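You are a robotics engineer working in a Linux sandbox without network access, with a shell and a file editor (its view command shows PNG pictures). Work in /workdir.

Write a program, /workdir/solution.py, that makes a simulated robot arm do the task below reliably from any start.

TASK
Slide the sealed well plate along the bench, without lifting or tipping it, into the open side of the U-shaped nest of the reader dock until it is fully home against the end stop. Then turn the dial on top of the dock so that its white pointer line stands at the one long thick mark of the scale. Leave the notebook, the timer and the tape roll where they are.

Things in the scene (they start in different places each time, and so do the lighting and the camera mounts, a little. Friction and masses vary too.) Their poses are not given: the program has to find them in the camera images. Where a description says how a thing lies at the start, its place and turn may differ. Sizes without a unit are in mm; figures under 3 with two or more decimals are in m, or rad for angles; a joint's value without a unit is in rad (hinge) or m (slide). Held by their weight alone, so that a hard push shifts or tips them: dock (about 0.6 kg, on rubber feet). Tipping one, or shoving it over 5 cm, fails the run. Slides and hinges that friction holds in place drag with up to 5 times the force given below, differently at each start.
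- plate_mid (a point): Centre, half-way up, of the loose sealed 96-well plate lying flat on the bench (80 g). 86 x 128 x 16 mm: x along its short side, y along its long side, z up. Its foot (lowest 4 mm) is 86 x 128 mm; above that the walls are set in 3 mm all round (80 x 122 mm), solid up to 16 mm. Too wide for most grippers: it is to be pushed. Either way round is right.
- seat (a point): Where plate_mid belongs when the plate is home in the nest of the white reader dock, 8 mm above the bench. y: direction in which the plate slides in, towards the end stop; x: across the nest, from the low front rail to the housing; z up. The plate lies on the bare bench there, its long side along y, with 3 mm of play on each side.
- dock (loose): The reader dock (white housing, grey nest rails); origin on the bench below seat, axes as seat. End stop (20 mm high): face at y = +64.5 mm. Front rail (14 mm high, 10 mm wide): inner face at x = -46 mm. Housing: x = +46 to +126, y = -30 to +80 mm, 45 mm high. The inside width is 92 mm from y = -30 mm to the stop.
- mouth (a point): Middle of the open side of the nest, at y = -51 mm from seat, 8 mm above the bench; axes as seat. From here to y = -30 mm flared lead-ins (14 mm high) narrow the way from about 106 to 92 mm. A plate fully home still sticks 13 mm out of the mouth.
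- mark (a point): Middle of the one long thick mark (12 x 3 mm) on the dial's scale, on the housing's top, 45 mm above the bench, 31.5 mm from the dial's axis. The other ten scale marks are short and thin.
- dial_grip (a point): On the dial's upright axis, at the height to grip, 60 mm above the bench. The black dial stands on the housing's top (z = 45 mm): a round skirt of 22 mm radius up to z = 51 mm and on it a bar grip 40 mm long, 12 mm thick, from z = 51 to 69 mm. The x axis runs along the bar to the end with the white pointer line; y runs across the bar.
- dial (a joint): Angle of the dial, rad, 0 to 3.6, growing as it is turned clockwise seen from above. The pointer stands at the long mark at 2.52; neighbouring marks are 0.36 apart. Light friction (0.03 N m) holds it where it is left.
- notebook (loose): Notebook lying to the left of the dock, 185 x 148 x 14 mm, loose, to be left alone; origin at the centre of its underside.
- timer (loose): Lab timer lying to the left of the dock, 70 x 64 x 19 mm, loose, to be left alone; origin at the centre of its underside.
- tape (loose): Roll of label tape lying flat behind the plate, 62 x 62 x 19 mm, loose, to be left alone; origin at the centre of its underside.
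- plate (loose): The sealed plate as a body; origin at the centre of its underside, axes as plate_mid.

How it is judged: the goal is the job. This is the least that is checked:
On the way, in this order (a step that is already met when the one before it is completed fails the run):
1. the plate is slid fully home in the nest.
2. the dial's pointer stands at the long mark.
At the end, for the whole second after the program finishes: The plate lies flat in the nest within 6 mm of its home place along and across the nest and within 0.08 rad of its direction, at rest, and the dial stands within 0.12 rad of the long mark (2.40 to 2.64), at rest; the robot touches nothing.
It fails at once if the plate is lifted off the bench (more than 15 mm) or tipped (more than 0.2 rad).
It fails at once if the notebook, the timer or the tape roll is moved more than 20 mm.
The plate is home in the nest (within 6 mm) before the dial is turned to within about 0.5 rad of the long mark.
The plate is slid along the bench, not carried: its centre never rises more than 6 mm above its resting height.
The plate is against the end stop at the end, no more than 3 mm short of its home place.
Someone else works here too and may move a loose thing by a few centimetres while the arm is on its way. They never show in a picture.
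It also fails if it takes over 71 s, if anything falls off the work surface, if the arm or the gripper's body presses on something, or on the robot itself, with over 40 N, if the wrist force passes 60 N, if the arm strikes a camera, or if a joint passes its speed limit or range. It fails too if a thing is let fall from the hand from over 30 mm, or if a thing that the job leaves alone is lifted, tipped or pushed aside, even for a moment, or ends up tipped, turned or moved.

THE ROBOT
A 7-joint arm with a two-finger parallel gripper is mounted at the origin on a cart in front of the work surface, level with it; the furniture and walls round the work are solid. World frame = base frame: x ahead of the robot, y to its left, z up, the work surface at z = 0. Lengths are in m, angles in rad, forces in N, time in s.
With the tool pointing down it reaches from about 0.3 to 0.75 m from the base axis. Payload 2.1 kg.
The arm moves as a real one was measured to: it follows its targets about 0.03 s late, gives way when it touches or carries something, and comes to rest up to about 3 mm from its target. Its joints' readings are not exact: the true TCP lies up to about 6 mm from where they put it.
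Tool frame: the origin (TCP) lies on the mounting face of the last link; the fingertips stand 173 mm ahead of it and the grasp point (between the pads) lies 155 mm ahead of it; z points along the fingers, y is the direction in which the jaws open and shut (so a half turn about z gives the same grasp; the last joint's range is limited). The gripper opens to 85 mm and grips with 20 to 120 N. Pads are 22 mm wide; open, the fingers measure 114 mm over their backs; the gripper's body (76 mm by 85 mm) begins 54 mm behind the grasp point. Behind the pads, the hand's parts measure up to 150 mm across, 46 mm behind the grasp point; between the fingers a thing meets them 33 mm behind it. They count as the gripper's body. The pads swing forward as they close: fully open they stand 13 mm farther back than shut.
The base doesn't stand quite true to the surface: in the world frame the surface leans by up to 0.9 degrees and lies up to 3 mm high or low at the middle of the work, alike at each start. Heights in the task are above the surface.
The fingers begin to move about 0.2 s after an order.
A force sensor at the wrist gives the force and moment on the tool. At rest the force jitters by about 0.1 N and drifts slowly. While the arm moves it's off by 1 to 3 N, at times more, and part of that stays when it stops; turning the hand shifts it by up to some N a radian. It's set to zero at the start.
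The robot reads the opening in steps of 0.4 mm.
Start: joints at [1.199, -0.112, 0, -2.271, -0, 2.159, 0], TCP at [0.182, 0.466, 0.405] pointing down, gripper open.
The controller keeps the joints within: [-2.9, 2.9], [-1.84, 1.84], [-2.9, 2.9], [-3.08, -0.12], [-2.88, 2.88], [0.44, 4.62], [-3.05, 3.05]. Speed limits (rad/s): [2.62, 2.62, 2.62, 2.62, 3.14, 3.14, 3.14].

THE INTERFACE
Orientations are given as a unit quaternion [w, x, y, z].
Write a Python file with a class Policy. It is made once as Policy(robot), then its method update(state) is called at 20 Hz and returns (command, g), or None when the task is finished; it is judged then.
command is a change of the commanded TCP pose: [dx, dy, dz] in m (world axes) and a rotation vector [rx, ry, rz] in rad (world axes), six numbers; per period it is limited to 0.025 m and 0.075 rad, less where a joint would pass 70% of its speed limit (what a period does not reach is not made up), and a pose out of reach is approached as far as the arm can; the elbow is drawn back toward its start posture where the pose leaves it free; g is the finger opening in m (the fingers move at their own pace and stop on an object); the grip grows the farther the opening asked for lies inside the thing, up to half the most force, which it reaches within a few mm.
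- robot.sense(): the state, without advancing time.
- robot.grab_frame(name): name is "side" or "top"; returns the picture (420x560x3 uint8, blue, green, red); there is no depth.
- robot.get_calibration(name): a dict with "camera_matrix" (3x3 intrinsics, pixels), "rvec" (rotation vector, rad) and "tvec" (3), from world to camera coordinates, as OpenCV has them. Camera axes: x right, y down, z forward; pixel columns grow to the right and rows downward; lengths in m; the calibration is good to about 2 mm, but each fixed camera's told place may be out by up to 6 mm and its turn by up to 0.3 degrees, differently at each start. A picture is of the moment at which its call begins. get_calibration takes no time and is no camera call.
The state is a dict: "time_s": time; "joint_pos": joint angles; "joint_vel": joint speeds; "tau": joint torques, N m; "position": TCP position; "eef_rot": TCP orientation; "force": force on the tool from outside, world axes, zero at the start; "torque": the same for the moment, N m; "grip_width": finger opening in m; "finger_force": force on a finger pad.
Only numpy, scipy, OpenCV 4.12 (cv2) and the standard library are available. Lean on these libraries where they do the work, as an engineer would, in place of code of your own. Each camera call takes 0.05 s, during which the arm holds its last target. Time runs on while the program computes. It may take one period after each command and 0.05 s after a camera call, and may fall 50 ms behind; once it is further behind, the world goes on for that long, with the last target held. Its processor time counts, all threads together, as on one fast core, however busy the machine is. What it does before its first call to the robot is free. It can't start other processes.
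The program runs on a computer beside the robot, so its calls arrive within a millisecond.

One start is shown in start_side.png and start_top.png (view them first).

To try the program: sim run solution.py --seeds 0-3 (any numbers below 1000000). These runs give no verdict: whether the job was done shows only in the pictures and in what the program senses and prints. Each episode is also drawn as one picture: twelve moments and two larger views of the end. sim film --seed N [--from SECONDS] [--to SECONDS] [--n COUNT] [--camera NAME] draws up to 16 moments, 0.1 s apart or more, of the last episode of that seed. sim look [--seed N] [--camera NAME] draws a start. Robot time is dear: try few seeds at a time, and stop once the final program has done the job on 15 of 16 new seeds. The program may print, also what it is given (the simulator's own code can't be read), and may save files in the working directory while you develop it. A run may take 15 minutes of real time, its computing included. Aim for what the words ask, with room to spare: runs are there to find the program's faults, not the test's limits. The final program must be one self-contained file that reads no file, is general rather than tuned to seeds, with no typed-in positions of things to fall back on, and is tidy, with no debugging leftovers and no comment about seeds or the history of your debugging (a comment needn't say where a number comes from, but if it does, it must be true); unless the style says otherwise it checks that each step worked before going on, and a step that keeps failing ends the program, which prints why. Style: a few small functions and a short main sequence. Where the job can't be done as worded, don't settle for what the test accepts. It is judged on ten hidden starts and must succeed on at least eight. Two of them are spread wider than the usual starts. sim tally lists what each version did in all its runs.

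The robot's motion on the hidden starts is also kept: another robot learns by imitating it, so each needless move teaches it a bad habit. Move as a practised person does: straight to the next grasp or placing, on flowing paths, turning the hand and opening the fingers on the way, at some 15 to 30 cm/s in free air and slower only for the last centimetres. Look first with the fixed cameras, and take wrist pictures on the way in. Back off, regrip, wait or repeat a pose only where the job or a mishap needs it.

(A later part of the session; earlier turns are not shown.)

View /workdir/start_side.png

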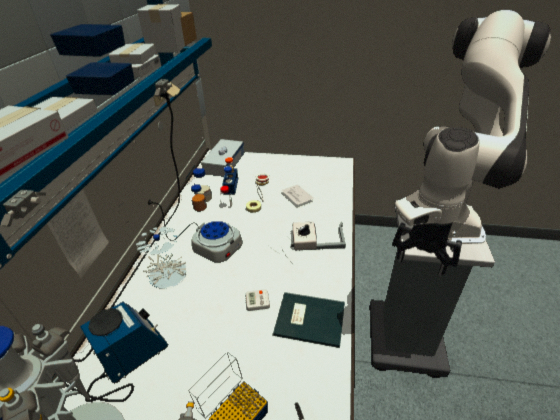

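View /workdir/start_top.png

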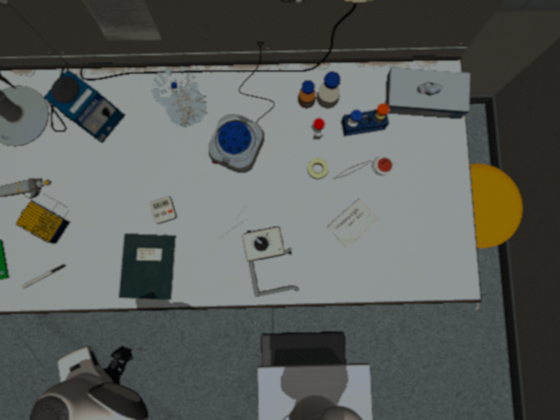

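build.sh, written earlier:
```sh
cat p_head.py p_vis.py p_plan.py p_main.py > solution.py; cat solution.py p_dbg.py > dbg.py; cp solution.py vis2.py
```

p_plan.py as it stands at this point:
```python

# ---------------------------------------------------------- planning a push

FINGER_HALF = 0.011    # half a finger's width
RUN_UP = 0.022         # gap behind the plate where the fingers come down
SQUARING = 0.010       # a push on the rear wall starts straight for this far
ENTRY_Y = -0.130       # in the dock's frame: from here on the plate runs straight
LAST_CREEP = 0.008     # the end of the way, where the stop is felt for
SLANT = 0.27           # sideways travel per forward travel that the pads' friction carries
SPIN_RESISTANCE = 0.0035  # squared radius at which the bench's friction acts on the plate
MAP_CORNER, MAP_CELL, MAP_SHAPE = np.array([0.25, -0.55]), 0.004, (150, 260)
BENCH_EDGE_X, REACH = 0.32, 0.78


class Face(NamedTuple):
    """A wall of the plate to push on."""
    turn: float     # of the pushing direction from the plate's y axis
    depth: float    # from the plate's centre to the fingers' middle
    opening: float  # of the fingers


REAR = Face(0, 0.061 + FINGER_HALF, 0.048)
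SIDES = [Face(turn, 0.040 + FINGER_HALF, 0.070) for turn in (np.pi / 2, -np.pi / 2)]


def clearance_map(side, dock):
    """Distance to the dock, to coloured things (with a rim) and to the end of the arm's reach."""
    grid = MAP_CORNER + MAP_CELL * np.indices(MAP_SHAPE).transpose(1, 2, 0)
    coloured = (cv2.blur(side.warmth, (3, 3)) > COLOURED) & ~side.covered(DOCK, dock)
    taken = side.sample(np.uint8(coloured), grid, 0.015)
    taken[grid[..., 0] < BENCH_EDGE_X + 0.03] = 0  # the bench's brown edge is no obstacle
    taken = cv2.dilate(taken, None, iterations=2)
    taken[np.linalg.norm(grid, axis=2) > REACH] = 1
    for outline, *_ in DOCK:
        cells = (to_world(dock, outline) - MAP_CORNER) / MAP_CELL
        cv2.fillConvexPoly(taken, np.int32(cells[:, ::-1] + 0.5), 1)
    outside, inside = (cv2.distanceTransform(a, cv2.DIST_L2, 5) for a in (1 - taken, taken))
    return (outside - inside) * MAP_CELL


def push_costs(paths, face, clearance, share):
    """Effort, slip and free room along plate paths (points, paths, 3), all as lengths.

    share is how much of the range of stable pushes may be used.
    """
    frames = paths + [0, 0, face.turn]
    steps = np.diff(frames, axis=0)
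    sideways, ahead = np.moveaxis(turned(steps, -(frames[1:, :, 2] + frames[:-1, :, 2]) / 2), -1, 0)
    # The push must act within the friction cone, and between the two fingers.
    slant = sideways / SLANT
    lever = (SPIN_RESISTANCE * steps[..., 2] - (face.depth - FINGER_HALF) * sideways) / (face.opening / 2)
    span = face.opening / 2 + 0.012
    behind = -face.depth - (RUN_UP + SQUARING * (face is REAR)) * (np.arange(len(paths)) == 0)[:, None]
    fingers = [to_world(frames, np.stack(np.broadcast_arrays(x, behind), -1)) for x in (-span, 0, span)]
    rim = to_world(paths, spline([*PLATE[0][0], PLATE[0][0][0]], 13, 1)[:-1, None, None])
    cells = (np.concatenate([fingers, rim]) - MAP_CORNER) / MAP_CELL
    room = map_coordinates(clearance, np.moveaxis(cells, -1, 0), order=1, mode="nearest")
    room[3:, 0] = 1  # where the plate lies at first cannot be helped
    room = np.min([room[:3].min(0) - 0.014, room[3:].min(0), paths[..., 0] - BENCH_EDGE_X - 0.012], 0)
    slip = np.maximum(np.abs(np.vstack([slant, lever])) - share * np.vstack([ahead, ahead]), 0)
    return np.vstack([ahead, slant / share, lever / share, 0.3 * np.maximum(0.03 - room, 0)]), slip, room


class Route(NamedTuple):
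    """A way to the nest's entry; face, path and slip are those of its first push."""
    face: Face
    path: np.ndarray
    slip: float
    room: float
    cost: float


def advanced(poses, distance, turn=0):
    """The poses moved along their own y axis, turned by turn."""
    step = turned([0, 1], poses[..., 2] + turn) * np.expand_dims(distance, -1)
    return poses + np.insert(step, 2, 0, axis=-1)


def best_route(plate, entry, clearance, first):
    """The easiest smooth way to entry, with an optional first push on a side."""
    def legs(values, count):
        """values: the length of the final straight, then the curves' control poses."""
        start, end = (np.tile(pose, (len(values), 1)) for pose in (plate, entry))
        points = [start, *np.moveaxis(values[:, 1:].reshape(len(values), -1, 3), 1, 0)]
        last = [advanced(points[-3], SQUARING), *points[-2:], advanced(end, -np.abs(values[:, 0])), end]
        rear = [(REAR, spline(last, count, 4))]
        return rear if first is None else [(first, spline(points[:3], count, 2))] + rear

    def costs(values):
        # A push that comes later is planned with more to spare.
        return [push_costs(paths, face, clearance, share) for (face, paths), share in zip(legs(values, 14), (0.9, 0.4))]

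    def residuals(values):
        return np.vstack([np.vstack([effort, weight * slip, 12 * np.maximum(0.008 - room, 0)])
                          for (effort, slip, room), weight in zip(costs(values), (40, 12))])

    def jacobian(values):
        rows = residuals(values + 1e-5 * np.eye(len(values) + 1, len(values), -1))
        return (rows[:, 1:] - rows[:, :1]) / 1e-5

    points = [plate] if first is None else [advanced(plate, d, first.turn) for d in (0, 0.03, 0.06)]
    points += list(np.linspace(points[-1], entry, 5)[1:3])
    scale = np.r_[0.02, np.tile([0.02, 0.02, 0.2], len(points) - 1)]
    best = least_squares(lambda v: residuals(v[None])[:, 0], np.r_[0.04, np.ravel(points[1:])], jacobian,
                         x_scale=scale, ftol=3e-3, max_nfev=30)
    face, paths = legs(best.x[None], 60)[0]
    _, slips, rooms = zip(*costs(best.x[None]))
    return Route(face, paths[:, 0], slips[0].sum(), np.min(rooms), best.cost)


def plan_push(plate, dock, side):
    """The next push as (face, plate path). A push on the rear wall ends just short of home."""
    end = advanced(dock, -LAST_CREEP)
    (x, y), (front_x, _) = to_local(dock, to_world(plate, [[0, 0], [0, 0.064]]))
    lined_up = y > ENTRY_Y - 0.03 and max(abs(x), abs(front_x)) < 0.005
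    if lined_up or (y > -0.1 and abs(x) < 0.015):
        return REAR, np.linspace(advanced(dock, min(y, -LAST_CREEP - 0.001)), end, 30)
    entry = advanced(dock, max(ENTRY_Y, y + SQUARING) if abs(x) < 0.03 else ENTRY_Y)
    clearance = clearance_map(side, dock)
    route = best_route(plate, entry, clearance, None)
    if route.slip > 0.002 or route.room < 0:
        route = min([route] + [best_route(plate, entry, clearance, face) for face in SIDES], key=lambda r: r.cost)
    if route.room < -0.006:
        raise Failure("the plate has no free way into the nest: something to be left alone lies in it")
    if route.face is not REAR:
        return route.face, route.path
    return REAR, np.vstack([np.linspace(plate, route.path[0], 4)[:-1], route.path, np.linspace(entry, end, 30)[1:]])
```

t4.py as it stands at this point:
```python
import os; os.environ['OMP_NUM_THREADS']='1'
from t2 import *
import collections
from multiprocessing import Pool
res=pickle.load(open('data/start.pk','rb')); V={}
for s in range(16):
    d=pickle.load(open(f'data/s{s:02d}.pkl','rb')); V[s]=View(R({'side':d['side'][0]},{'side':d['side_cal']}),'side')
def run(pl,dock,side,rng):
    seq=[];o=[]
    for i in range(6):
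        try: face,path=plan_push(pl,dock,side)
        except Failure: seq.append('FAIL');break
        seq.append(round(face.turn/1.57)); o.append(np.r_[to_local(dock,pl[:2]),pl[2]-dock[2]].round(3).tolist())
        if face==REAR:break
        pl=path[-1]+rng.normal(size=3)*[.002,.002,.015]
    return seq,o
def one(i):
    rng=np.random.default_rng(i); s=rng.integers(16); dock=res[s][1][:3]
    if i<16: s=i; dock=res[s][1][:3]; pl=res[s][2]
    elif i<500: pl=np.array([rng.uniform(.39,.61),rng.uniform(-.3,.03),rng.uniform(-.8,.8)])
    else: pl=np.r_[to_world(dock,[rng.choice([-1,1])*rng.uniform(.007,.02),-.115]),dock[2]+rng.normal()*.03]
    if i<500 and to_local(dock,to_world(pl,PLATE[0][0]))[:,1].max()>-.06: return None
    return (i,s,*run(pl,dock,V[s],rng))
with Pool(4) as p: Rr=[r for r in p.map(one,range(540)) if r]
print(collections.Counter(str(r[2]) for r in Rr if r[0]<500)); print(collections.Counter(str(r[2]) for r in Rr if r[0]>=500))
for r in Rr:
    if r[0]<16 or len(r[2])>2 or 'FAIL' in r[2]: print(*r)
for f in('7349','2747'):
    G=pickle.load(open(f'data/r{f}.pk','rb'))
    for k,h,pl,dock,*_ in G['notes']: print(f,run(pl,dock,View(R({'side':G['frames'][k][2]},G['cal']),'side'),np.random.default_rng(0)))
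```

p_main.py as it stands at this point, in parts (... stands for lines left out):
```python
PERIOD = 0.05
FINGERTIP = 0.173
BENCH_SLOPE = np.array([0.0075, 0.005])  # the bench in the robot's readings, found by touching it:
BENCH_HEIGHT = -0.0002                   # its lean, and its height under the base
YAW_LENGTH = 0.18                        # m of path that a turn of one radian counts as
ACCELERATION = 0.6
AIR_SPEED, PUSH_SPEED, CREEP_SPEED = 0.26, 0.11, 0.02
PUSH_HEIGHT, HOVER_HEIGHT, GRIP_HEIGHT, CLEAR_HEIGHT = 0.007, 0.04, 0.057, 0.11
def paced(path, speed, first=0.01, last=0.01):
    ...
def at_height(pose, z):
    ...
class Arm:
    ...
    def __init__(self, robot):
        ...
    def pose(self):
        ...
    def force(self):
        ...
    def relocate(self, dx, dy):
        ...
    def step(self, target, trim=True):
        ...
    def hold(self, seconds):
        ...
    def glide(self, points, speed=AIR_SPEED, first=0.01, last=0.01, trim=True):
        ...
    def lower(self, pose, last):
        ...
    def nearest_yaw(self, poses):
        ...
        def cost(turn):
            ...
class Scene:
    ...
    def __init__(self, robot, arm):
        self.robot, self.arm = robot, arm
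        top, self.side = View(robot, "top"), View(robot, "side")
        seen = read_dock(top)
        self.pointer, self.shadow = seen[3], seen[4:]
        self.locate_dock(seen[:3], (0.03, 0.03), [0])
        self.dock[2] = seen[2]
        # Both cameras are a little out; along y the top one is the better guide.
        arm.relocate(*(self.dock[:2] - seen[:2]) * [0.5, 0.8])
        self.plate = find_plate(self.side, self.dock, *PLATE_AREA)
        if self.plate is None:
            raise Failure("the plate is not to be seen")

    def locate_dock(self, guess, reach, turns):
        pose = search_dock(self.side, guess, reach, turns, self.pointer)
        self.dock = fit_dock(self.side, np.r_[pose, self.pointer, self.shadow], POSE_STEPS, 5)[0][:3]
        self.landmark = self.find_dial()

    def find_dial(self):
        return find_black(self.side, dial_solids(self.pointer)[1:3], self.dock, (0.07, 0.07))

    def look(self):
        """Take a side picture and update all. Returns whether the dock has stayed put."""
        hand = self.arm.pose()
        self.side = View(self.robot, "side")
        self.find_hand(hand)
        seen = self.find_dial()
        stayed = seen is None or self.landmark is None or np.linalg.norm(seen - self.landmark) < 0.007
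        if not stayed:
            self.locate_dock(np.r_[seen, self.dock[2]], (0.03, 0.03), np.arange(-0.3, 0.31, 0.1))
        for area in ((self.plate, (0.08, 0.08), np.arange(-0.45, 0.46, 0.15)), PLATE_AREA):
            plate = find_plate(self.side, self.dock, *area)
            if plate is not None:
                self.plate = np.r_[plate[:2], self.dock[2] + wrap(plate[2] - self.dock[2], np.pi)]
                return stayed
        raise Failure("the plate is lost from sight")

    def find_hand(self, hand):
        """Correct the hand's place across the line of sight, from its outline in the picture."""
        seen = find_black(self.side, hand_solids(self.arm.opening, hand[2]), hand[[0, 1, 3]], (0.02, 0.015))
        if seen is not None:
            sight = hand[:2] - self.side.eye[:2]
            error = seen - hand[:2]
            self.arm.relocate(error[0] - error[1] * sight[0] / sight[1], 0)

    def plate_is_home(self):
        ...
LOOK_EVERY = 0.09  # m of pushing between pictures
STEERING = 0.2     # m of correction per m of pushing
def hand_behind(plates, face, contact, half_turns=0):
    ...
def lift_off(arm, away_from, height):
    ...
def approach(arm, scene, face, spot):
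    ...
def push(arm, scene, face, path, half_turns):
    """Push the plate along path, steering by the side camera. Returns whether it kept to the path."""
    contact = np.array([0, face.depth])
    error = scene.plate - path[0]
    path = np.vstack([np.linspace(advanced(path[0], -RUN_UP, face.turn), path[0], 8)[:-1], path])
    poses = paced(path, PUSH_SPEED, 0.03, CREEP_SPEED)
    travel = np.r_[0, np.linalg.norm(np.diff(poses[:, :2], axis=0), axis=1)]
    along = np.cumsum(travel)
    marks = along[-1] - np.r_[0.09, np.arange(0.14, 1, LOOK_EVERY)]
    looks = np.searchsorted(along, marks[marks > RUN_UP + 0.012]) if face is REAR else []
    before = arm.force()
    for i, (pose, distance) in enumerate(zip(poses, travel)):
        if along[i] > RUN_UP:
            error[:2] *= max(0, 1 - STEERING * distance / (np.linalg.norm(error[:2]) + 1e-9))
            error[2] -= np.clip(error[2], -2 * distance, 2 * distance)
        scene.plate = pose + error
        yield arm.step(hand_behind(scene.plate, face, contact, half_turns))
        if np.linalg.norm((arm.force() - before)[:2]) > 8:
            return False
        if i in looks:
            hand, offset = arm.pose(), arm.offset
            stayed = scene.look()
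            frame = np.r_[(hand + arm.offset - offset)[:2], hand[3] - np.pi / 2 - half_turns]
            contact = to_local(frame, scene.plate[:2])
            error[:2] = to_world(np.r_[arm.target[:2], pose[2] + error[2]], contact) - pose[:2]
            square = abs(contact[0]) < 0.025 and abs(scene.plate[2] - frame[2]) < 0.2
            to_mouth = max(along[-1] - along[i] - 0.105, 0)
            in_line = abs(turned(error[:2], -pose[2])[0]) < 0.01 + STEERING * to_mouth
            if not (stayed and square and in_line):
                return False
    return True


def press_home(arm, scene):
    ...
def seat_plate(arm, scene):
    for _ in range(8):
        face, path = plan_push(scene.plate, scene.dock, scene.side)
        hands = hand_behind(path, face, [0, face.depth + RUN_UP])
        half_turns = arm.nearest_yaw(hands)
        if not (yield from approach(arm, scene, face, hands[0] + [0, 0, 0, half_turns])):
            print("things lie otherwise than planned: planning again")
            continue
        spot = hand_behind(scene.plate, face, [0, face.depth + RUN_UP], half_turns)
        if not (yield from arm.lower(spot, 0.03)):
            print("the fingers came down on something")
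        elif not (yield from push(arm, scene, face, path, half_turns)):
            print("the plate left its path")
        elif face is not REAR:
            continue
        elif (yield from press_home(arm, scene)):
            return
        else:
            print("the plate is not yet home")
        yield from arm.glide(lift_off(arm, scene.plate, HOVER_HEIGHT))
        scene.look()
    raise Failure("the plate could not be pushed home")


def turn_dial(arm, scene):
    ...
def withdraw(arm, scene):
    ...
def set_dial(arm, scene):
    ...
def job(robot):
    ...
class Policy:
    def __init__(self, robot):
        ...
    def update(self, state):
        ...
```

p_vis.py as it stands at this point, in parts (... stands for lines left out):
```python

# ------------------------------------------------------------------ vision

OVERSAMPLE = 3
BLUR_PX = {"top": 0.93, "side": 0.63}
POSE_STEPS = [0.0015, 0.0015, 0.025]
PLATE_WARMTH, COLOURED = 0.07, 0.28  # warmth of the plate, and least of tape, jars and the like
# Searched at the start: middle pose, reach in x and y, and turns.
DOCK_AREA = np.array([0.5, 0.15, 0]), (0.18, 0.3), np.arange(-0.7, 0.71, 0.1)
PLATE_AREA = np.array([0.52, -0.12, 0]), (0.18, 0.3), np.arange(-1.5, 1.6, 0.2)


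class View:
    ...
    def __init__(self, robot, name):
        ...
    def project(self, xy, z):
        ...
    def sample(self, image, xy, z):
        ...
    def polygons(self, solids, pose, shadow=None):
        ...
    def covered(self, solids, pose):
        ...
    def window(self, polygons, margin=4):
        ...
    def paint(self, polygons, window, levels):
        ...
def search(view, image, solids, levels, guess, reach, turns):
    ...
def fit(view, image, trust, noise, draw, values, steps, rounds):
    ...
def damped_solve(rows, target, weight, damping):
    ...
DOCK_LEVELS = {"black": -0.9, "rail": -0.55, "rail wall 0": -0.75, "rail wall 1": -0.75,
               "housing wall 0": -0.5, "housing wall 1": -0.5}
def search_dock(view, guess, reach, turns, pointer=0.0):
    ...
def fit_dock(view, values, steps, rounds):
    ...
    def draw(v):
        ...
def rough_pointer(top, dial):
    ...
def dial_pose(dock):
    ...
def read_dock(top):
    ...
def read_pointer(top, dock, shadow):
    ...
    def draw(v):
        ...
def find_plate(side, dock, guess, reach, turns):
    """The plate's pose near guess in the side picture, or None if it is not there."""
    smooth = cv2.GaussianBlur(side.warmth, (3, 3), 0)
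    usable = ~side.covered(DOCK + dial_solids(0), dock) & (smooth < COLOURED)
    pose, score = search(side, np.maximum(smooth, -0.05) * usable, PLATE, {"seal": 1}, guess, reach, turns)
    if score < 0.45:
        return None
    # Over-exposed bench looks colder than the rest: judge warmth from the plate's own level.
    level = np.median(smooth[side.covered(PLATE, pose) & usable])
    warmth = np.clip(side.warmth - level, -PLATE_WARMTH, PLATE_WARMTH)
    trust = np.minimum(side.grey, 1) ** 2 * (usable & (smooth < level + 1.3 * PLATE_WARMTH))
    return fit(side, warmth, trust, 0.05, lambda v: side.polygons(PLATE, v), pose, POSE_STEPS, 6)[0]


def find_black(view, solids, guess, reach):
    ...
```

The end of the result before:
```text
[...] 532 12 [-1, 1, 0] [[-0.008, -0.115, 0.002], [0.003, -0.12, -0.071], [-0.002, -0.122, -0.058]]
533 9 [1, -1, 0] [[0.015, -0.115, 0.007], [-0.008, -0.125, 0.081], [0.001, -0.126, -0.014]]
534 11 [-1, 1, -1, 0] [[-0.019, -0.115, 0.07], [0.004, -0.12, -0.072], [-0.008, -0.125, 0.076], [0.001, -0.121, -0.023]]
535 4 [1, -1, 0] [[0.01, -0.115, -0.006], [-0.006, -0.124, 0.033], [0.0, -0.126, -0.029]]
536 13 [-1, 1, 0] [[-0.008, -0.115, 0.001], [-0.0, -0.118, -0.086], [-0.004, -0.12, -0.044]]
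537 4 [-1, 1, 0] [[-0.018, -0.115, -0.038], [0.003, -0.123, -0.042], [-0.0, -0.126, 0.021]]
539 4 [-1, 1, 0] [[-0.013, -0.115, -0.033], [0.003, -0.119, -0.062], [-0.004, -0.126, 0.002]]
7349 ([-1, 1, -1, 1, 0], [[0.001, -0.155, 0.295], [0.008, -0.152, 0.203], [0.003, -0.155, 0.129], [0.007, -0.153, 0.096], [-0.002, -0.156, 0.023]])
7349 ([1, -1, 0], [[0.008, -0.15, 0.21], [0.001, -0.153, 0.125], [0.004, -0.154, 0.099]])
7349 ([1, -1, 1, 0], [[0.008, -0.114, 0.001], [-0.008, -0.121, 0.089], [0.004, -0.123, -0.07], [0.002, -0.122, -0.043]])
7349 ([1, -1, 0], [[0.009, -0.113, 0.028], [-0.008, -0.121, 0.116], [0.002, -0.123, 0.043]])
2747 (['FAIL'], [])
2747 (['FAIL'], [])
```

```bash
cd /workdir; python3 - <<'E'
s=open('p_plan.py').read()
def rep(a,b):
    global s
    assert a in s,a
    s=s.replace(a,b)
rep("    entry = advanced(dock, max(ENTRY_Y, y + SQUARING) if abs(x) < 0.03 else ENTRY_Y)\n","    # A plate that starts close to the mouth finishes its curve between the lead-ins.\n    entry = advanced(dock, np.clip(y + 0.07, ENTRY_Y, ENTRY_Y + 0.035))\n")
rep("route.slip > 0.002","route.slip > 0.006")
open('p_plan.py','w').write(s)
s=open('t4.py').read()
rep("    return (i,s,*run(pl,dock,V[s],rng))","    return (i,s,*run(pl,dock,V[s],rng),pl)")
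rep("print(*r)","print(*r) if r[0]>=16 else print(r[2],end='')")
s+='''
L=[]
for i,s,seq,o,pl in Rr:
    if 'FAIL' in seq and i<500:
        d=pickle.load(open(f'data/s{s:02d}.pkl','rb')); top=View(R({'top':d['top'][0]},{'top':d['top_cal']}),'top'); dock=res[s][1][:3]
        g=np.mgrid[.8:.35:-.0015,.3:-.4:-.0015].transpose(1,2,0); im=top.sample(d['top'][0],g,.015); cl=clearance_map(V[s],dock)
        m=map_coordinates(cl,np.moveaxis((g-MAP_CORNER)/MAP_CELL,-1,0),order=1); im[np.abs(m)<.002]=(255,0,0)
        f=lambda p:np.int32(np.c_[.3-p[:,1],.8-p[:,0]]/.0015); cv2.polylines(im,[f(to_world(pl,PLATE[0][0]))],True,(0,0,255),2); L.append(im)
if L: tile(L,'pics/a.png',4,1)
'''
open('t4.py','w').write(s)
E
sh build.sh; python3 t4.py
```

View /workdir/pics/a.png

```text
Counter({'[0]': 265, '[1, 0]': 115, '[-1, 0]': 64, "['FAIL']": 12, '[1, -1, 1, 0]': 2, '[-1, 1, 1, 0]': 2, '[-1, -1, 1, -1, 1, 0]': 1, '[-1, 1, -1, 1, 0]': 1, '[-1, -1, -1, 0]': 1, '[-1, -1, 0]': 1, '[-1, 1, 0]': 1, "[1, 'FAIL']": 1, '[1, -1, 1, -1, -1, -1]': 1, '[1, -1, 0]': 1})
Counter({'[1, -1, 0]': 12, '[-1, 1, 0]': 11, '[1, 0]': 6, '[-1, 1, -1, 0]': 4, '[-1, -1, 1, 0]': 3, '[-1, 0]': 2, '[-1, -1, 1, -1, 0]': 1, '[-1, -1, -1, 0]': 1})
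[1, 0][0][0][-1, 0][1, 0][0][0][-1, 0][0][1, 0][0][0][0][1, 0][-1, 0][0]29 14 [1, -1, 1, 0] [[0.016, -0.143, -0.52], [-0.007, -0.129, -0.195], [-0.0, -0.131, -0.092], [-0.003, -0.132, -0.084]] [ 0.5014 -0.1287 -0.3757]
40 8 [1, -1, 1, 0] [[0.023, -0.183, -0.816], [-0.013, -0.152, -0.255], [-0.001, -0.159, -0.127], [-0.005, -0.157, -0.062]] [ 0.5426  0.0108 -0.7046]
74 3 [-1, 1, 1, 0] [[-0.05, -0.147, 0.235], [0.002, -0.141, 0.112], [-0.002, -0.143, 0.062], [0.0, -0.141, 0.035]] [ 0.5046 -0.0768  0.2707]
81 0 [-1, -1, 1, -1, 1, 0] [[-0.013, -0.166, 0.361], [0.006, -0.157, 0.153], [0.007, -0.157, 0.164], [-0.004, -0.158, 0.022], [-0.003, -0.157, 0.032], [-0.003, -0.156, 0.017]] [0.4366 0.001  0.1767]
91 11 ['FAIL'] [] [ 0.5903 -0.0296 -0.332 ]
118 6 ['FAIL'] [] [ 0.5963 -0.2084 -0.4552]
135 7 [-1, 1, -1, 1, 0] [[-0.065, -0.179, 0.886], [0.008, -0.138, 0.292], [0.001, -0.139, 0.191], [0.005, -0.137, 0.1], [0.001, -0.142, 0.043]] [ 0.4518 -0.0028  0.7794]
150 8 ['FAIL'] [] [ 0.5948 -0.0411 -0.2651]
179 15 ['FAIL'] [] [ 0.5969  0.0172 -0.5948]
249 11 ['FAIL'] [] [ 0.6063  0.009  -0.7363]
259 3 [-1, -1, -1, 0] [[-0.047, -0.16, 0.225], [-0.003, -0.16, 0.065], [-0.002, -0.158, 0.068], [0.001, -0.158, 0.068]] [ 0.508  -0.0892  0.2602]
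284 3 [-1, -1, 0] [[-0.161, -0.167, 0.643], [-0.008, -0.121, 0.427], [0.007, -0.114, 0.272]] [ 0.394  -0.1005  0.6788]
316 0 [-1, 1, 0] [[-0.05, -0.156, 0.212], [0.012, -0.152, 0.198], [-0.001, -0.159, 0.045]] [0.4019 0.0177 0.0274]
323 13 ['FAIL'] [] [0.5737 0.0214 0.3888]
330 8 ['FAIL'] [] [ 0.5931 -0.028  -0.3587]
373 9 [1, 'FAIL'] [[0.044, -0.14, -0.785]] [ 0.5076 -0.038  -0.6744]
398 14 [1, -1, 1, -1, -1, -1] [[0.003, -0.163, -0.055], [-0.004, -0.163, 0.006], [-0.001, -0.163, 0.008], [-0.004, -0.164, 0.028], [0.001, -0.161, -0.006], [0.001, -0.161, -0.016]] [ 0.492  -0.1498  0.0901]
410 5 ['FAIL'] [] [ 0.5834 -0.018  -0.0755]
427 15 ['FAIL'] [] [ 0.602  -0.0405  0.2605]
445 3 [-1, 1, 1, 0] [[-0.159, -0.129, -0.074], [-0.0, -0.16, 0.037], [-0.001, -0.16, 0.018], [0.001, -0.158, 0.024]] [ 0.3951 -0.062  -0.0382]
460 3 [1, -1, 0] [[0.018, -0.154, -0.022], [-0.005, -0.156, 0.031], [0.0, -0.152, 0.045]] [ 0.5725 -0.0816  0.0137]
469 0 ['FAIL'] [] [ 0.6041 -0.2263 -0.4383]
484 15 ['FAIL'] [] [ 0.5915 -0.0112 -0.4362]
491 5 ['FAIL'] [] [ 0.6009 -0.1976 -0.6548]
501 14 [1, -1, 0] [[0.015, -0.115, -0.009], [-0.006, -0.121, 0.107], [0.002, -0.123, 0.056]] [ 0.4969 -0.1009  0.1358]
502 3 [-1, 1, 0] [[-0.012, -0.115, -0.014], [0.002, -0.122, -0.099], [-0.005, -0.127, -0.025]] [ 0.5416 -0.0433  0.0214]
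503 4 [-1, 1, 0] [[-0.01, -0.115, -0.034], [0.003, -0.121, -0.06], [-0.0, -0.124, -0.008]] [ 0.4557  0.0289 -0.1906]
504 14 [-1, -1, 1, -1, 0] [[-0.007, -0.115, 0.047], [0.003, -0.119, -0.077], [0.002, -0.118, -0.061], [-0.006, -0.122, 0.039], [-0.0, -0.122, 0.013]] [ 0.4745 -0.1041  0.1918]
505 12 [1, -1, 0] [[0.016, -0.115, 0.013], [-0.011, -0.124, 0.016], [0.001, -0.128, 0.023]] [ 0.4438  0.1282 -0.1088]
506 9 [-1, 1, 0] [[-0.012, -0.115, 0.02], [0.009, -0.12, -0.119], [-0.004, -0.124, -0.014]] [ 0.4488 -0.0194  0.1305]
507 11 [-1, 1, -1, 0] [[-0.01, -0.115, 0.043], [0.008, -0.119, -0.055], [-0.005, -0.125, 0.033], [-0.001, -0.125, 0.022]] [ 0.3805  0.1112 -0.1271]
509 15 [-1, 1, 0] [[-0.019, -0.115, -0.0], [0.004, -0.124, -0.048], [-0.001, -0.126, -0.008]] [ 0.4306  0.1275 -0.1812]
510 4 [1, -1, 0] [[0.013, -0.115, -0.026], [-0.011, -0.123, 0.124], [0.001, -0.124, 0.032]] [ 0.4785  0.0253 -0.1828]
511 12 [1, -1, 0] [[0.013, -0.115, 0.005], [-0.009, -0.125, 0.056], [0.004, -0.126, 0.025]] [ 0.4405  0.1286 -0.1166]
512 5 [-1, 1, 0] [[-0.019, -0.115, -0.006], [0.006, -0.124, -0.055], [0.0, -0.127, 0.005]] [ 0.3967  0.0975 -0.0914]
514 14 [1, -1, 0] [[0.017, -0.115, 0.012], [-0.005, -0.123, 0.026], [-0.002, -0.125, 0.001]] [ 0.499  -0.1005  0.1562]
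515 2 [1, -1, 0] [[0.008, -0.115, -0.037], [-0.007, -0.117, -0.009], [-0.004, -0.119, -0.038]] [ 0.5503  0.0922 -0.1852]
516 3 [-1, 1, 0] [[-0.016, -0.115, 0.007], [0.005, -0.124, -0.06], [-0.001, -0.125, 0.025]] [ 0.538  -0.0435  0.0429]
518 4 [-1, 1, -1, 0] [[-0.019, -0.115, 0.008], [0.002, -0.124, -0.068], [-0.005, -0.123, 0.035], [-0.002, -0.124, -0.014]] [ 0.447   0.0302 -0.1487]
519 10 [-1, -1, 1, 0] [[-0.007, -0.115, 0.004], [0.003, -0.121, -0.049], [0.003, -0.122, -0.046], [-0.002, -0.123, -0.037]] [ 0.488   0.0456 -0.1315]
520 4 [-1, 1, -1, 0] [[-0.012, -0.115, 0.006], [0.001, -0.118, -0.074], [-0.006, -0.119, -0.008], [-0.002, -0.122, -0.063]] [ 0.4538  0.0292 -0.1506]
522 6 [-1, 1, 0] [[-0.016, -0.115, -0.071], [0.006, -0.129, 0.02], [-0.002, -0.132, 0.007]] [ 0.4171 -0.0068 -0.1254]
524 1 [-1, 1, -1, 0] [[-0.014, -0.115, 0.0], [0.008, -0.12, -0.071], [-0.005, -0.124, 0.005], [-0.003, -0.127, -0.017]] [0.5581 0.1218 0.1711]
525 11 [1, -1, 0] [[0.007, -0.115, 0.005], [-0.008, -0.12, -0.059], [0.001, -0.123, 0.069]] [ 0.3978  0.1083 -0.165 ]
526 8 [-1, 1, 0] [[-0.008, -0.115, 0.04], [0.005, -0.122, -0.05], [-0.003, -0.122, 0.001]] [0.5044 0.0753 0.1507]
527 14 [1, -1, 0] [[0.013, -0.115, 0.041], [-0.006, -0.121, 0.059], [0.002, -0.12, 0.047]] [ 0.4948 -0.1012  0.1853]
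528 0 [1, -1, 0] [[0.01, -0.115, -0.032], [-0.008, -0.124, 0.021], [-0.001, -0.124, 0.023]] [ 0.469   0.0472 -0.2161]
529 3 [-1, -1, 1, 0] [[-0.012, -0.115, -0.031], [0.004, -0.117, -0.047], [0.006, -0.119, -0.097], [-0.005, -0.122, -0.001]] [ 0.5417 -0.0433  0.0045]
530 4 [1, -1, 0] [[0.009, -0.115, 0.008], [-0.007, -0.125, 0.016], [-0.003, -0.127, 0.033]] [ 0.4745  0.0259 -0.1487]
531 8 [1, -1, 0] [[0.019, -0.115, 0.048], [-0.004, -0.125, 0.016], [0.001, -0.126, 0.016]] [0.531  0.0783 0.1589]
532 12 [-1, 1, 0] [[-0.008, -0.115, 0.002], [0.002, -0.12, -0.07], [-0.002, -0.122, -0.033]] [ 0.4197  0.1312 -0.1193]
534 11 [-1, 1, 0] [[-0.019, -0.115, 0.07], [0.003, -0.12, -0.061], [-0.003, -0.124, -0.012]] [ 0.3719  0.1127 -0.1004]
535 4 [1, -1, 0] [[0.01, -0.115, -0.006], [-0.008, -0.125, 0.08], [-0.0, -0.125, 0.025]] [ 0.4758  0.0257 -0.1624]
536 13 [-1, -1, -1, 0] [[-0.008, -0.115, 0.001], [0.001, -0.117, -0.159], [0.004, -0.122, -0.101], [-0.002, -0.125, -0.077]] [ 0.4146  0.106  -0.0922]
537 4 [-1, 1, 0] [[-0.018, -0.115, -0.038], [0.003, -0.123, -0.041], [-0.001, -0.126, 0.025]] [ 0.4478  0.0301 -0.1946]
539 4 [-1, -1, 1, 0] [[-0.013, -0.115, -0.033], [0.003, -0.119, -0.057], [0.002, -0.126, -0.043], [-0.0, -0.128, -0.007]] [ 0.4533  0.0293 -0.1894]
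7349 ([-1, 1, 1, 0], [[0.001, -0.155, 0.295], [0.009, -0.152, 0.205], [-0.004, -0.158, 0.046], [-0.002, -0.157, 0.024]])
7349 ([1, 1, 1, 0], [[0.008, -0.15, 0.21], [-0.005, -0.155, 0.046], [-0.004, -0.157, 0.046], [-0.002, -0.155, 0.021]])
7349 ([1, 1, -1, 0], [[0.008, -0.114, 0.001], [-0.008, -0.121, 0.131], [-0.006, -0.123, 0.072], [0.003, -0.122, 0.026]])
7349 ([1, -1, 0], [[0.009, -0.113, 0.028], [-0.009, -0.121, 0.144], [0.002, -0.123, 0.069]])
2747 (['FAIL'], [])
2747 (['FAIL'], [])
```

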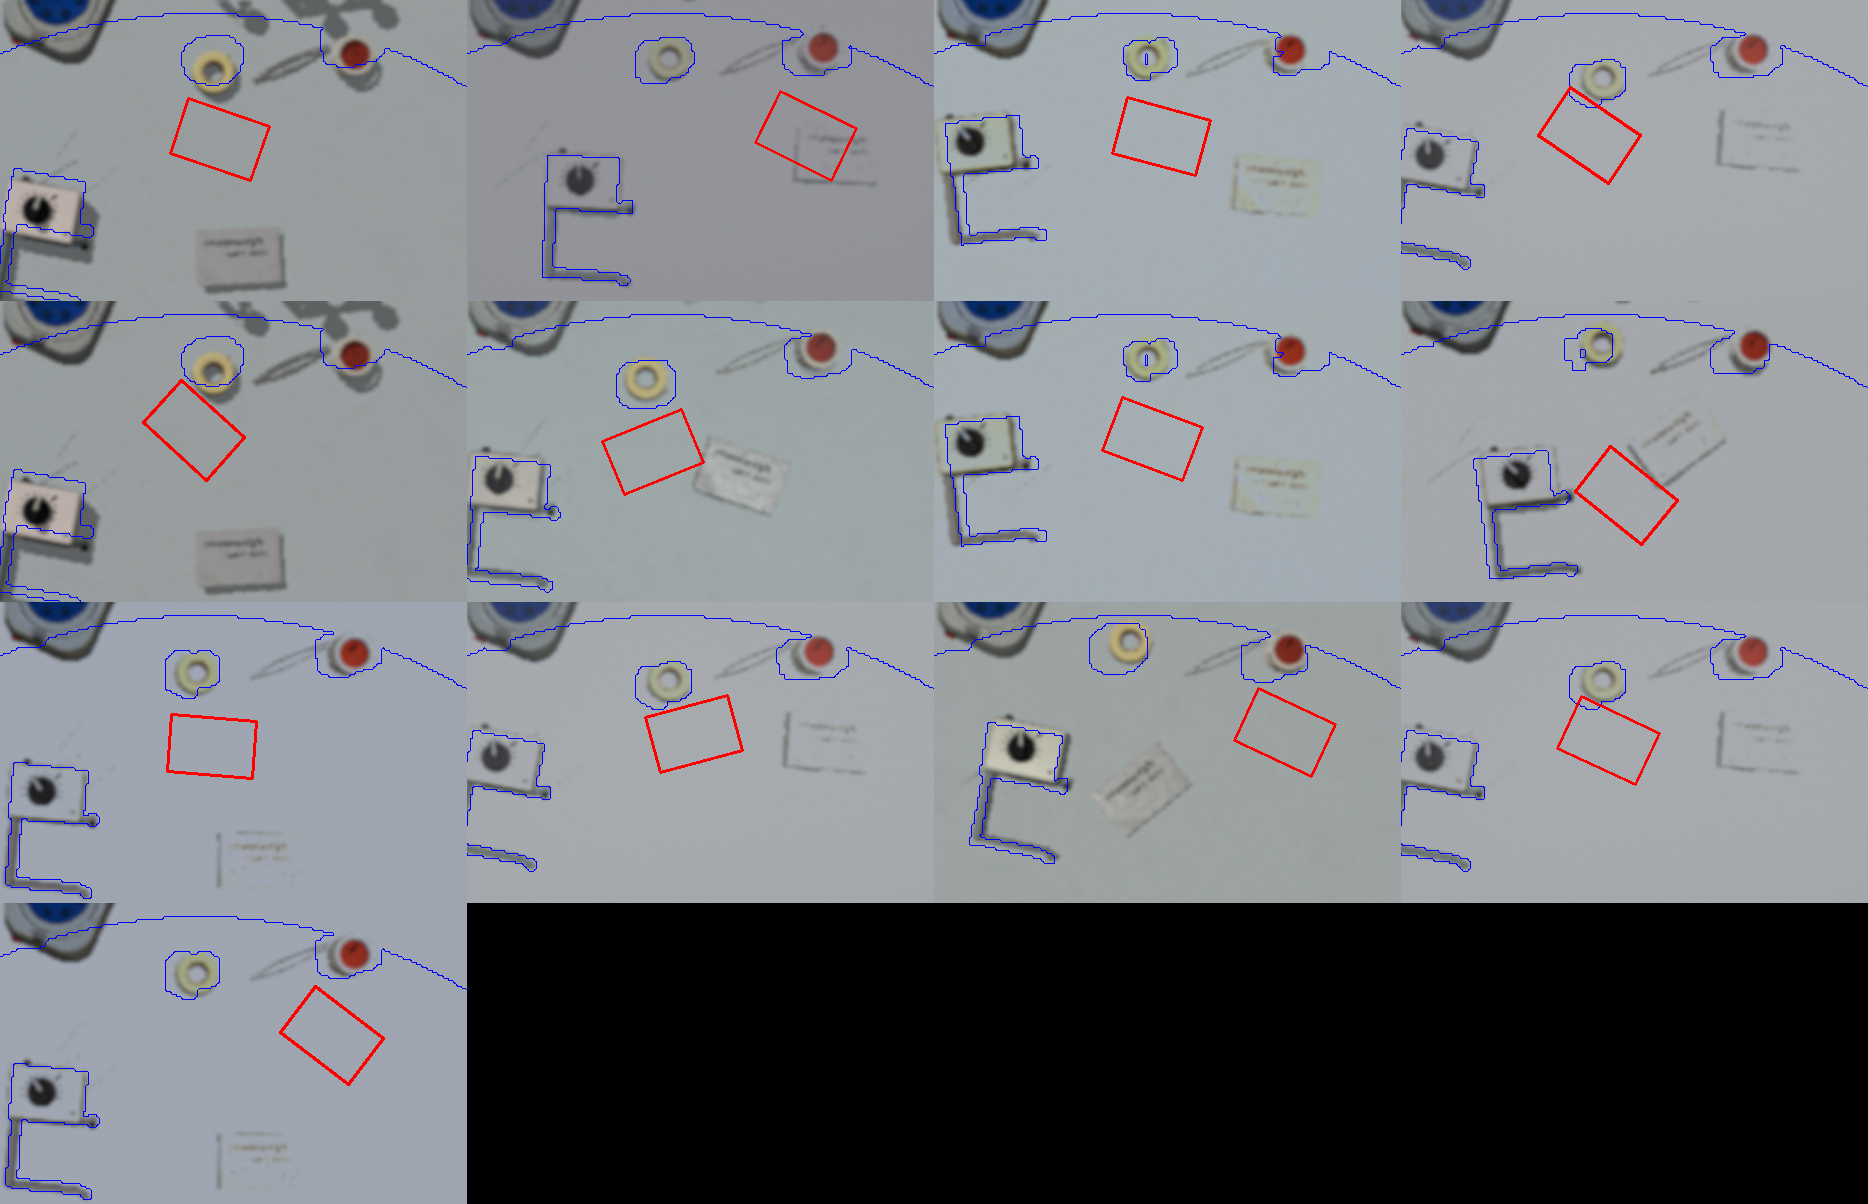

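```bash
cd /workdir; python3 - <<'E'
def rep(a,b):
    global s
    assert a in s,a
    s=s.replace(a,b)
def cut(a,b,new):
    global s
    i=s.index(a); j=s.index(b,i); s=s[:i]+new+s[j:]
s=open('p_plan.py').read()
rep("MAP_CORNER, MAP_CELL, MAP_SHAPE = np.array([0.25, -0.55]), 0.004, (150, 260)","MAP_CORNER, MAP_CELL = np.array([0.26, -0.52]), 0.002\nMAP_GRID = MAP_CORNER + MAP_CELL * np.indices((270, 460)).transpose(1, 2, 0)")
cut("class Face","def push_costs",'''class Face(NamedTuple):
    """A wall of the plate to push on."""
    turn: float     # of the pushing direction from the plate's y axis
    depth: float    # from the plate's centre to the fingers' middle
    opening: float  # of the fingers
    final: bool = False


REAR = Face(0, 0.061 + FINGER_HALF, 0.048)
FINAL = REAR._replace(final=True)
SIDES = [Face(turn, 0.040 + FINGER_HALF, 0.070) for turn in (np.pi / 2, -np.pi / 2)]


def clearance_map(side, dock, plate):
    """Distance to the dock, to coloured things (with a rim) and to the end of the arm's reach."""
    coloured = (cv2.blur(side.warmth, (3, 3)) > 0.2) & ~side.covered(DOCK, dock) & ~side.covered(PLATE, plate)
    taken = side.sample(np.uint8(coloured), MAP_GRID, 0.015)
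    taken[MAP_GRID[..., 0] < BENCH_EDGE_X + 0.03] = 0  # the bench's brown edge is no obstacle
    taken = cv2.dilate(taken, None, iterations=3)
    taken[np.hypot(*MAP_GRID.T).T > REACH] = 1
    for outline, *_ in DOCK[2:]:
        cells = (to_world(dock, outline) - MAP_CORNER) / MAP_CELL
        cv2.fillConvexPoly(taken, np.int32(cells[:, ::-1] + 0.5), 1)
    outside, inside = (cv2.distanceTransform(a, cv2.DIST_L2, 5) for a in (1 - taken, taken))
    return (outside - inside) * MAP_CELL


''')
rep("(face is REAR))","face.final)")
rep("# a push on the rear wall starts","# the final push starts")
cut("def best_route","    def jacobian",'''def best_route(plate, entry, clearance, before):
    """The easiest smooth way to entry, with pushes on the faces in before ahead of the final one."""
    def legs(values, count):
        """values: the length of the final straight, then two control poses for each push."""
        start, end = (np.tile(pose, (len(values), 1)) for pose in (plate, entry))
        points = [start, *np.moveaxis(values[:, 1:].reshape(len(values), -1, 3), 1, 0)]
        last = [advanced(points[-3], SQUARING), *points[-2:], advanced(end, -np.abs(values[:, 0])), end]
        early = [(face, spline(points[2 * i:2 * i + 3], count, 2)) for i, face in enumerate(before)]
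        return early + [(FINAL, spline(last, count, 4))]

    def costs(values):
        # Later pushes are planned with more to spare.
        return [push_costs(paths, face, clearance, share)
                for (face, paths), share in zip(legs(values, 14), (0.9, 0.55, 0.55))]

    def residuals(values):
        return np.vstack([np.vstack([effort, weight * slip, 12 * np.maximum(0.006 - room, 0)])
                          for (effort, slip, room), weight in zip(costs(values), (40, 12, 12))])

''')
rep("    points = [plate] if first is None else [advanced(plate, d, first.turn) for d in (0, 0.03, 0.06)]\n","    points = [plate]\n    for face in before:\n        points += [advanced(points[-1], distance, face.turn) for distance in (0.03, 0.06)]\n")
s=s[:s.index("def plan_push")]+'''def plan_push(plate, dock, clearance):
    """The next push as (face, plate path). The final push ends just short of home."""
    end = advanced(dock, -LAST_CREEP)
    (x, y), (front_x, _) = to_local(dock, to_world(plate, [[0, 0], [0, 0.064]]))
    lined_up = y > ENTRY_Y - 0.03 and abs(x) < 0.009 and abs(front_x) < 0.005
    if lined_up or (y > -0.1 and abs(x) < 0.015):
        return FINAL, np.linspace(advanced(dock, min(y, -LAST_CREEP - 0.001)), end, 30)
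    # A plate that starts close to the mouth finishes its curve between the lead-ins.
    entry = advanced(dock, np.clip(y + 0.07, ENTRY_Y, ENTRY_Y + 0.03))

    def easiest(*choices):
        return min((best_route(plate, entry, clearance, before) for before in choices), key=lambda r: r.cost)

    route = easiest([])
    if route.slip > 0.006 or route.room < -0.002:
        route = easiest(*([side] for side in SIDES))
    if route.room < -0.004:
        route = easiest(*([REAR, side] for side in SIDES))
    if route.room < -0.004:
        raise Failure("the plate has no way into the nest that leaves the other things alone")
    if not route.face.final:
        return route.face, route.path
    return FINAL, np.vstack([np.linspace(plate, route.path[0], 4)[:-1], route.path, np.linspace(entry, end, 30)[1:]])

'''
open('p_plan.py','w').write(s)
s=open('p_main.py').read()
rep("plan_push(scene.plate, scene.dock, scene.side)","plan_push(scene.plate, scene.dock, clearance_map(scene.side, scene.dock, scene.seen_plate))")
rep("if face is REAR else","if face.final else"); rep("elif face is not REAR:","elif not face.final:")
rep("        self.plate = find_plate(self.side, self.dock, *PLATE_AREA)\n        if self.plate is None:\n            raise Failure(\"the plate is not to be seen\")\n","        self.locate_plate(PLATE_AREA)\n")
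cut("        for area in ((self.plate","    def find_hand",'''        self.locate_plate((self.plate, (0.08, 0.08), np.arange(-0.45, 0.46, 0.15)), PLATE_AREA)
        return stayed

''')
rep("    def find_dial(self):",'''    def locate_plate(self, *areas):
        for area in areas:
            plate = find_plate(self.side, self.dock, *area)
            if plate is not None:
                plate[2] = self.dock[2] + wrap(plate[2] - self.dock[2], np.pi)
                self.plate = self.seen_plate = plate
                return
        raise Failure("the plate is not to be seen")

    def find_dial(self):''')
open('p_main.py','w').write(s)
s=open('p_vis.py').read()
rep("PLATE_WARMTH, COLOURED = 0.07, 0.28  # warmth of the plate, and least of tape, jars and the like","PLATE_WARMTH = 0.07"); rep("smooth < COLOURED","smooth < 4 * PLATE_WARMTH")
open('p_vis.py','w').write(s)
s=open('t4.py').read()
rep("    seq=[];o=[]\n","    seq=[];o=[]; cl=clearance_map(side,dock,find_plate(side,dock,*PLATE_AREA))\n"); rep("plan_push(pl,dock,side)","plan_push(pl,dock,cl)"); rep("face==REAR","face.final"); rep("cl=clearance_map(V[s],dock)","cl=clearance_map(V[s],dock,res[s][2])")
rep("if r[0]<16 or len","if r[0]>=500: continue\n    if r[0]<16 or len")
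open('t4.py','w').write(s)
E
sh build.sh; python3 t4.py
```

View /workdir/pics/a.png

```text
Counter({'[0]': 268, '[1, 0]': 116, '[-1, 0]': 70, '[0, 1, 0]': 7, "['FAIL']": 5, "[-1, 'FAIL']": 1, '[1, 0, -1, 0]': 1})
Counter({'[-1, 0]': 17, '[1, 0]': 13, '[-1, 1, 0]': 2, '[1, -1, 0]': 2, '[1, 1, 0]': 2, '[1, 1, -1, 0]': 1, '[-1, -1, 0]': 1, "[1, 'FAIL']": 1, '[1, -1, 1, 0]': 1})
[1, 0][0][0][-1, 0][1, 0][0][0][-1, 0][0][1, 0][0][0][0][1, 0][-1, 0][0]91 11 [0, 1, 0] [[0.22, -0.218, -0.162], [0.212, -0.15, -0.031], [0.006, -0.154, 0.079]] [ 0.5903 -0.0296 -0.332 ]
118 6 [0, 1, 0] [[0.174, -0.307, -0.401], [0.187, -0.243, -0.25], [0.009, -0.213, 0.07]] [ 0.5963 -0.2084 -0.4552]
150 8 [0, 1, 0] [[0.069, -0.241, -0.376], [0.076, -0.147, 0.113], [0.005, -0.152, 0.064]] [ 0.5948 -0.0411 -0.2651]
179 15 ['FAIL'] [] [ 0.5969  0.0172 -0.5948]
249 11 ['FAIL'] [] [ 0.6063  0.009  -0.7363]
284 3 [-1, 'FAIL'] [[-0.161, -0.167, 0.643]] [ 0.394  -0.1005  0.6788]
323 13 [0, 1, 0] [[0.158, -0.184, 0.482], [0.122, -0.131, 0.219], [0.006, -0.15, 0.083]] [0.5737 0.0214 0.3888]
330 8 [0, 1, 0] [[0.069, -0.227, -0.47], [0.082, -0.169, -0.294], [0.003, -0.153, 0.009]] [ 0.5931 -0.028  -0.3587]
373 9 [1, 0, -1, 0] [[0.044, -0.14, -0.785], [-0.011, -0.113, -0.236], [-0.012, -0.119, -0.222], [0.005, -0.128, 0.003]] [ 0.5076 -0.038  -0.6744]
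410 5 [0, 1, 0] [[0.176, -0.214, 0.009], [0.16, -0.156, 0.099], [0.005, -0.166, 0.096]] [ 0.5834 -0.018  -0.0755]
427 15 [0, 1, 0] [[0.18, -0.249, 0.442], [0.103, -0.16, 0.632], [0.014, -0.189, 0.167]] [ 0.602  -0.0405  0.2605]
469 0 ['FAIL'] [] [ 0.6041 -0.2263 -0.4383]
484 15 ['FAIL'] [] [ 0.5915 -0.0112 -0.4362]
491 5 ['FAIL'] [] [ 0.6009 -0.1976 -0.6548]
7349 ([-1, 0], [[0.001, -0.155, 0.295], [0.01, -0.151, 0.194]])
7349 ([0], [[0.008, -0.15, 0.21]])
7349 ([1, 0], [[0.008, -0.114, 0.001], [-0.003, -0.117, -0.02]])
7349 ([1, -1, 0], [[0.009, -0.113, 0.028], [-0.003, -0.118, 0.056], [0.002, -0.12, 0.025]])
2747 (['FAIL'], [])
2747 (['FAIL'], [])
```

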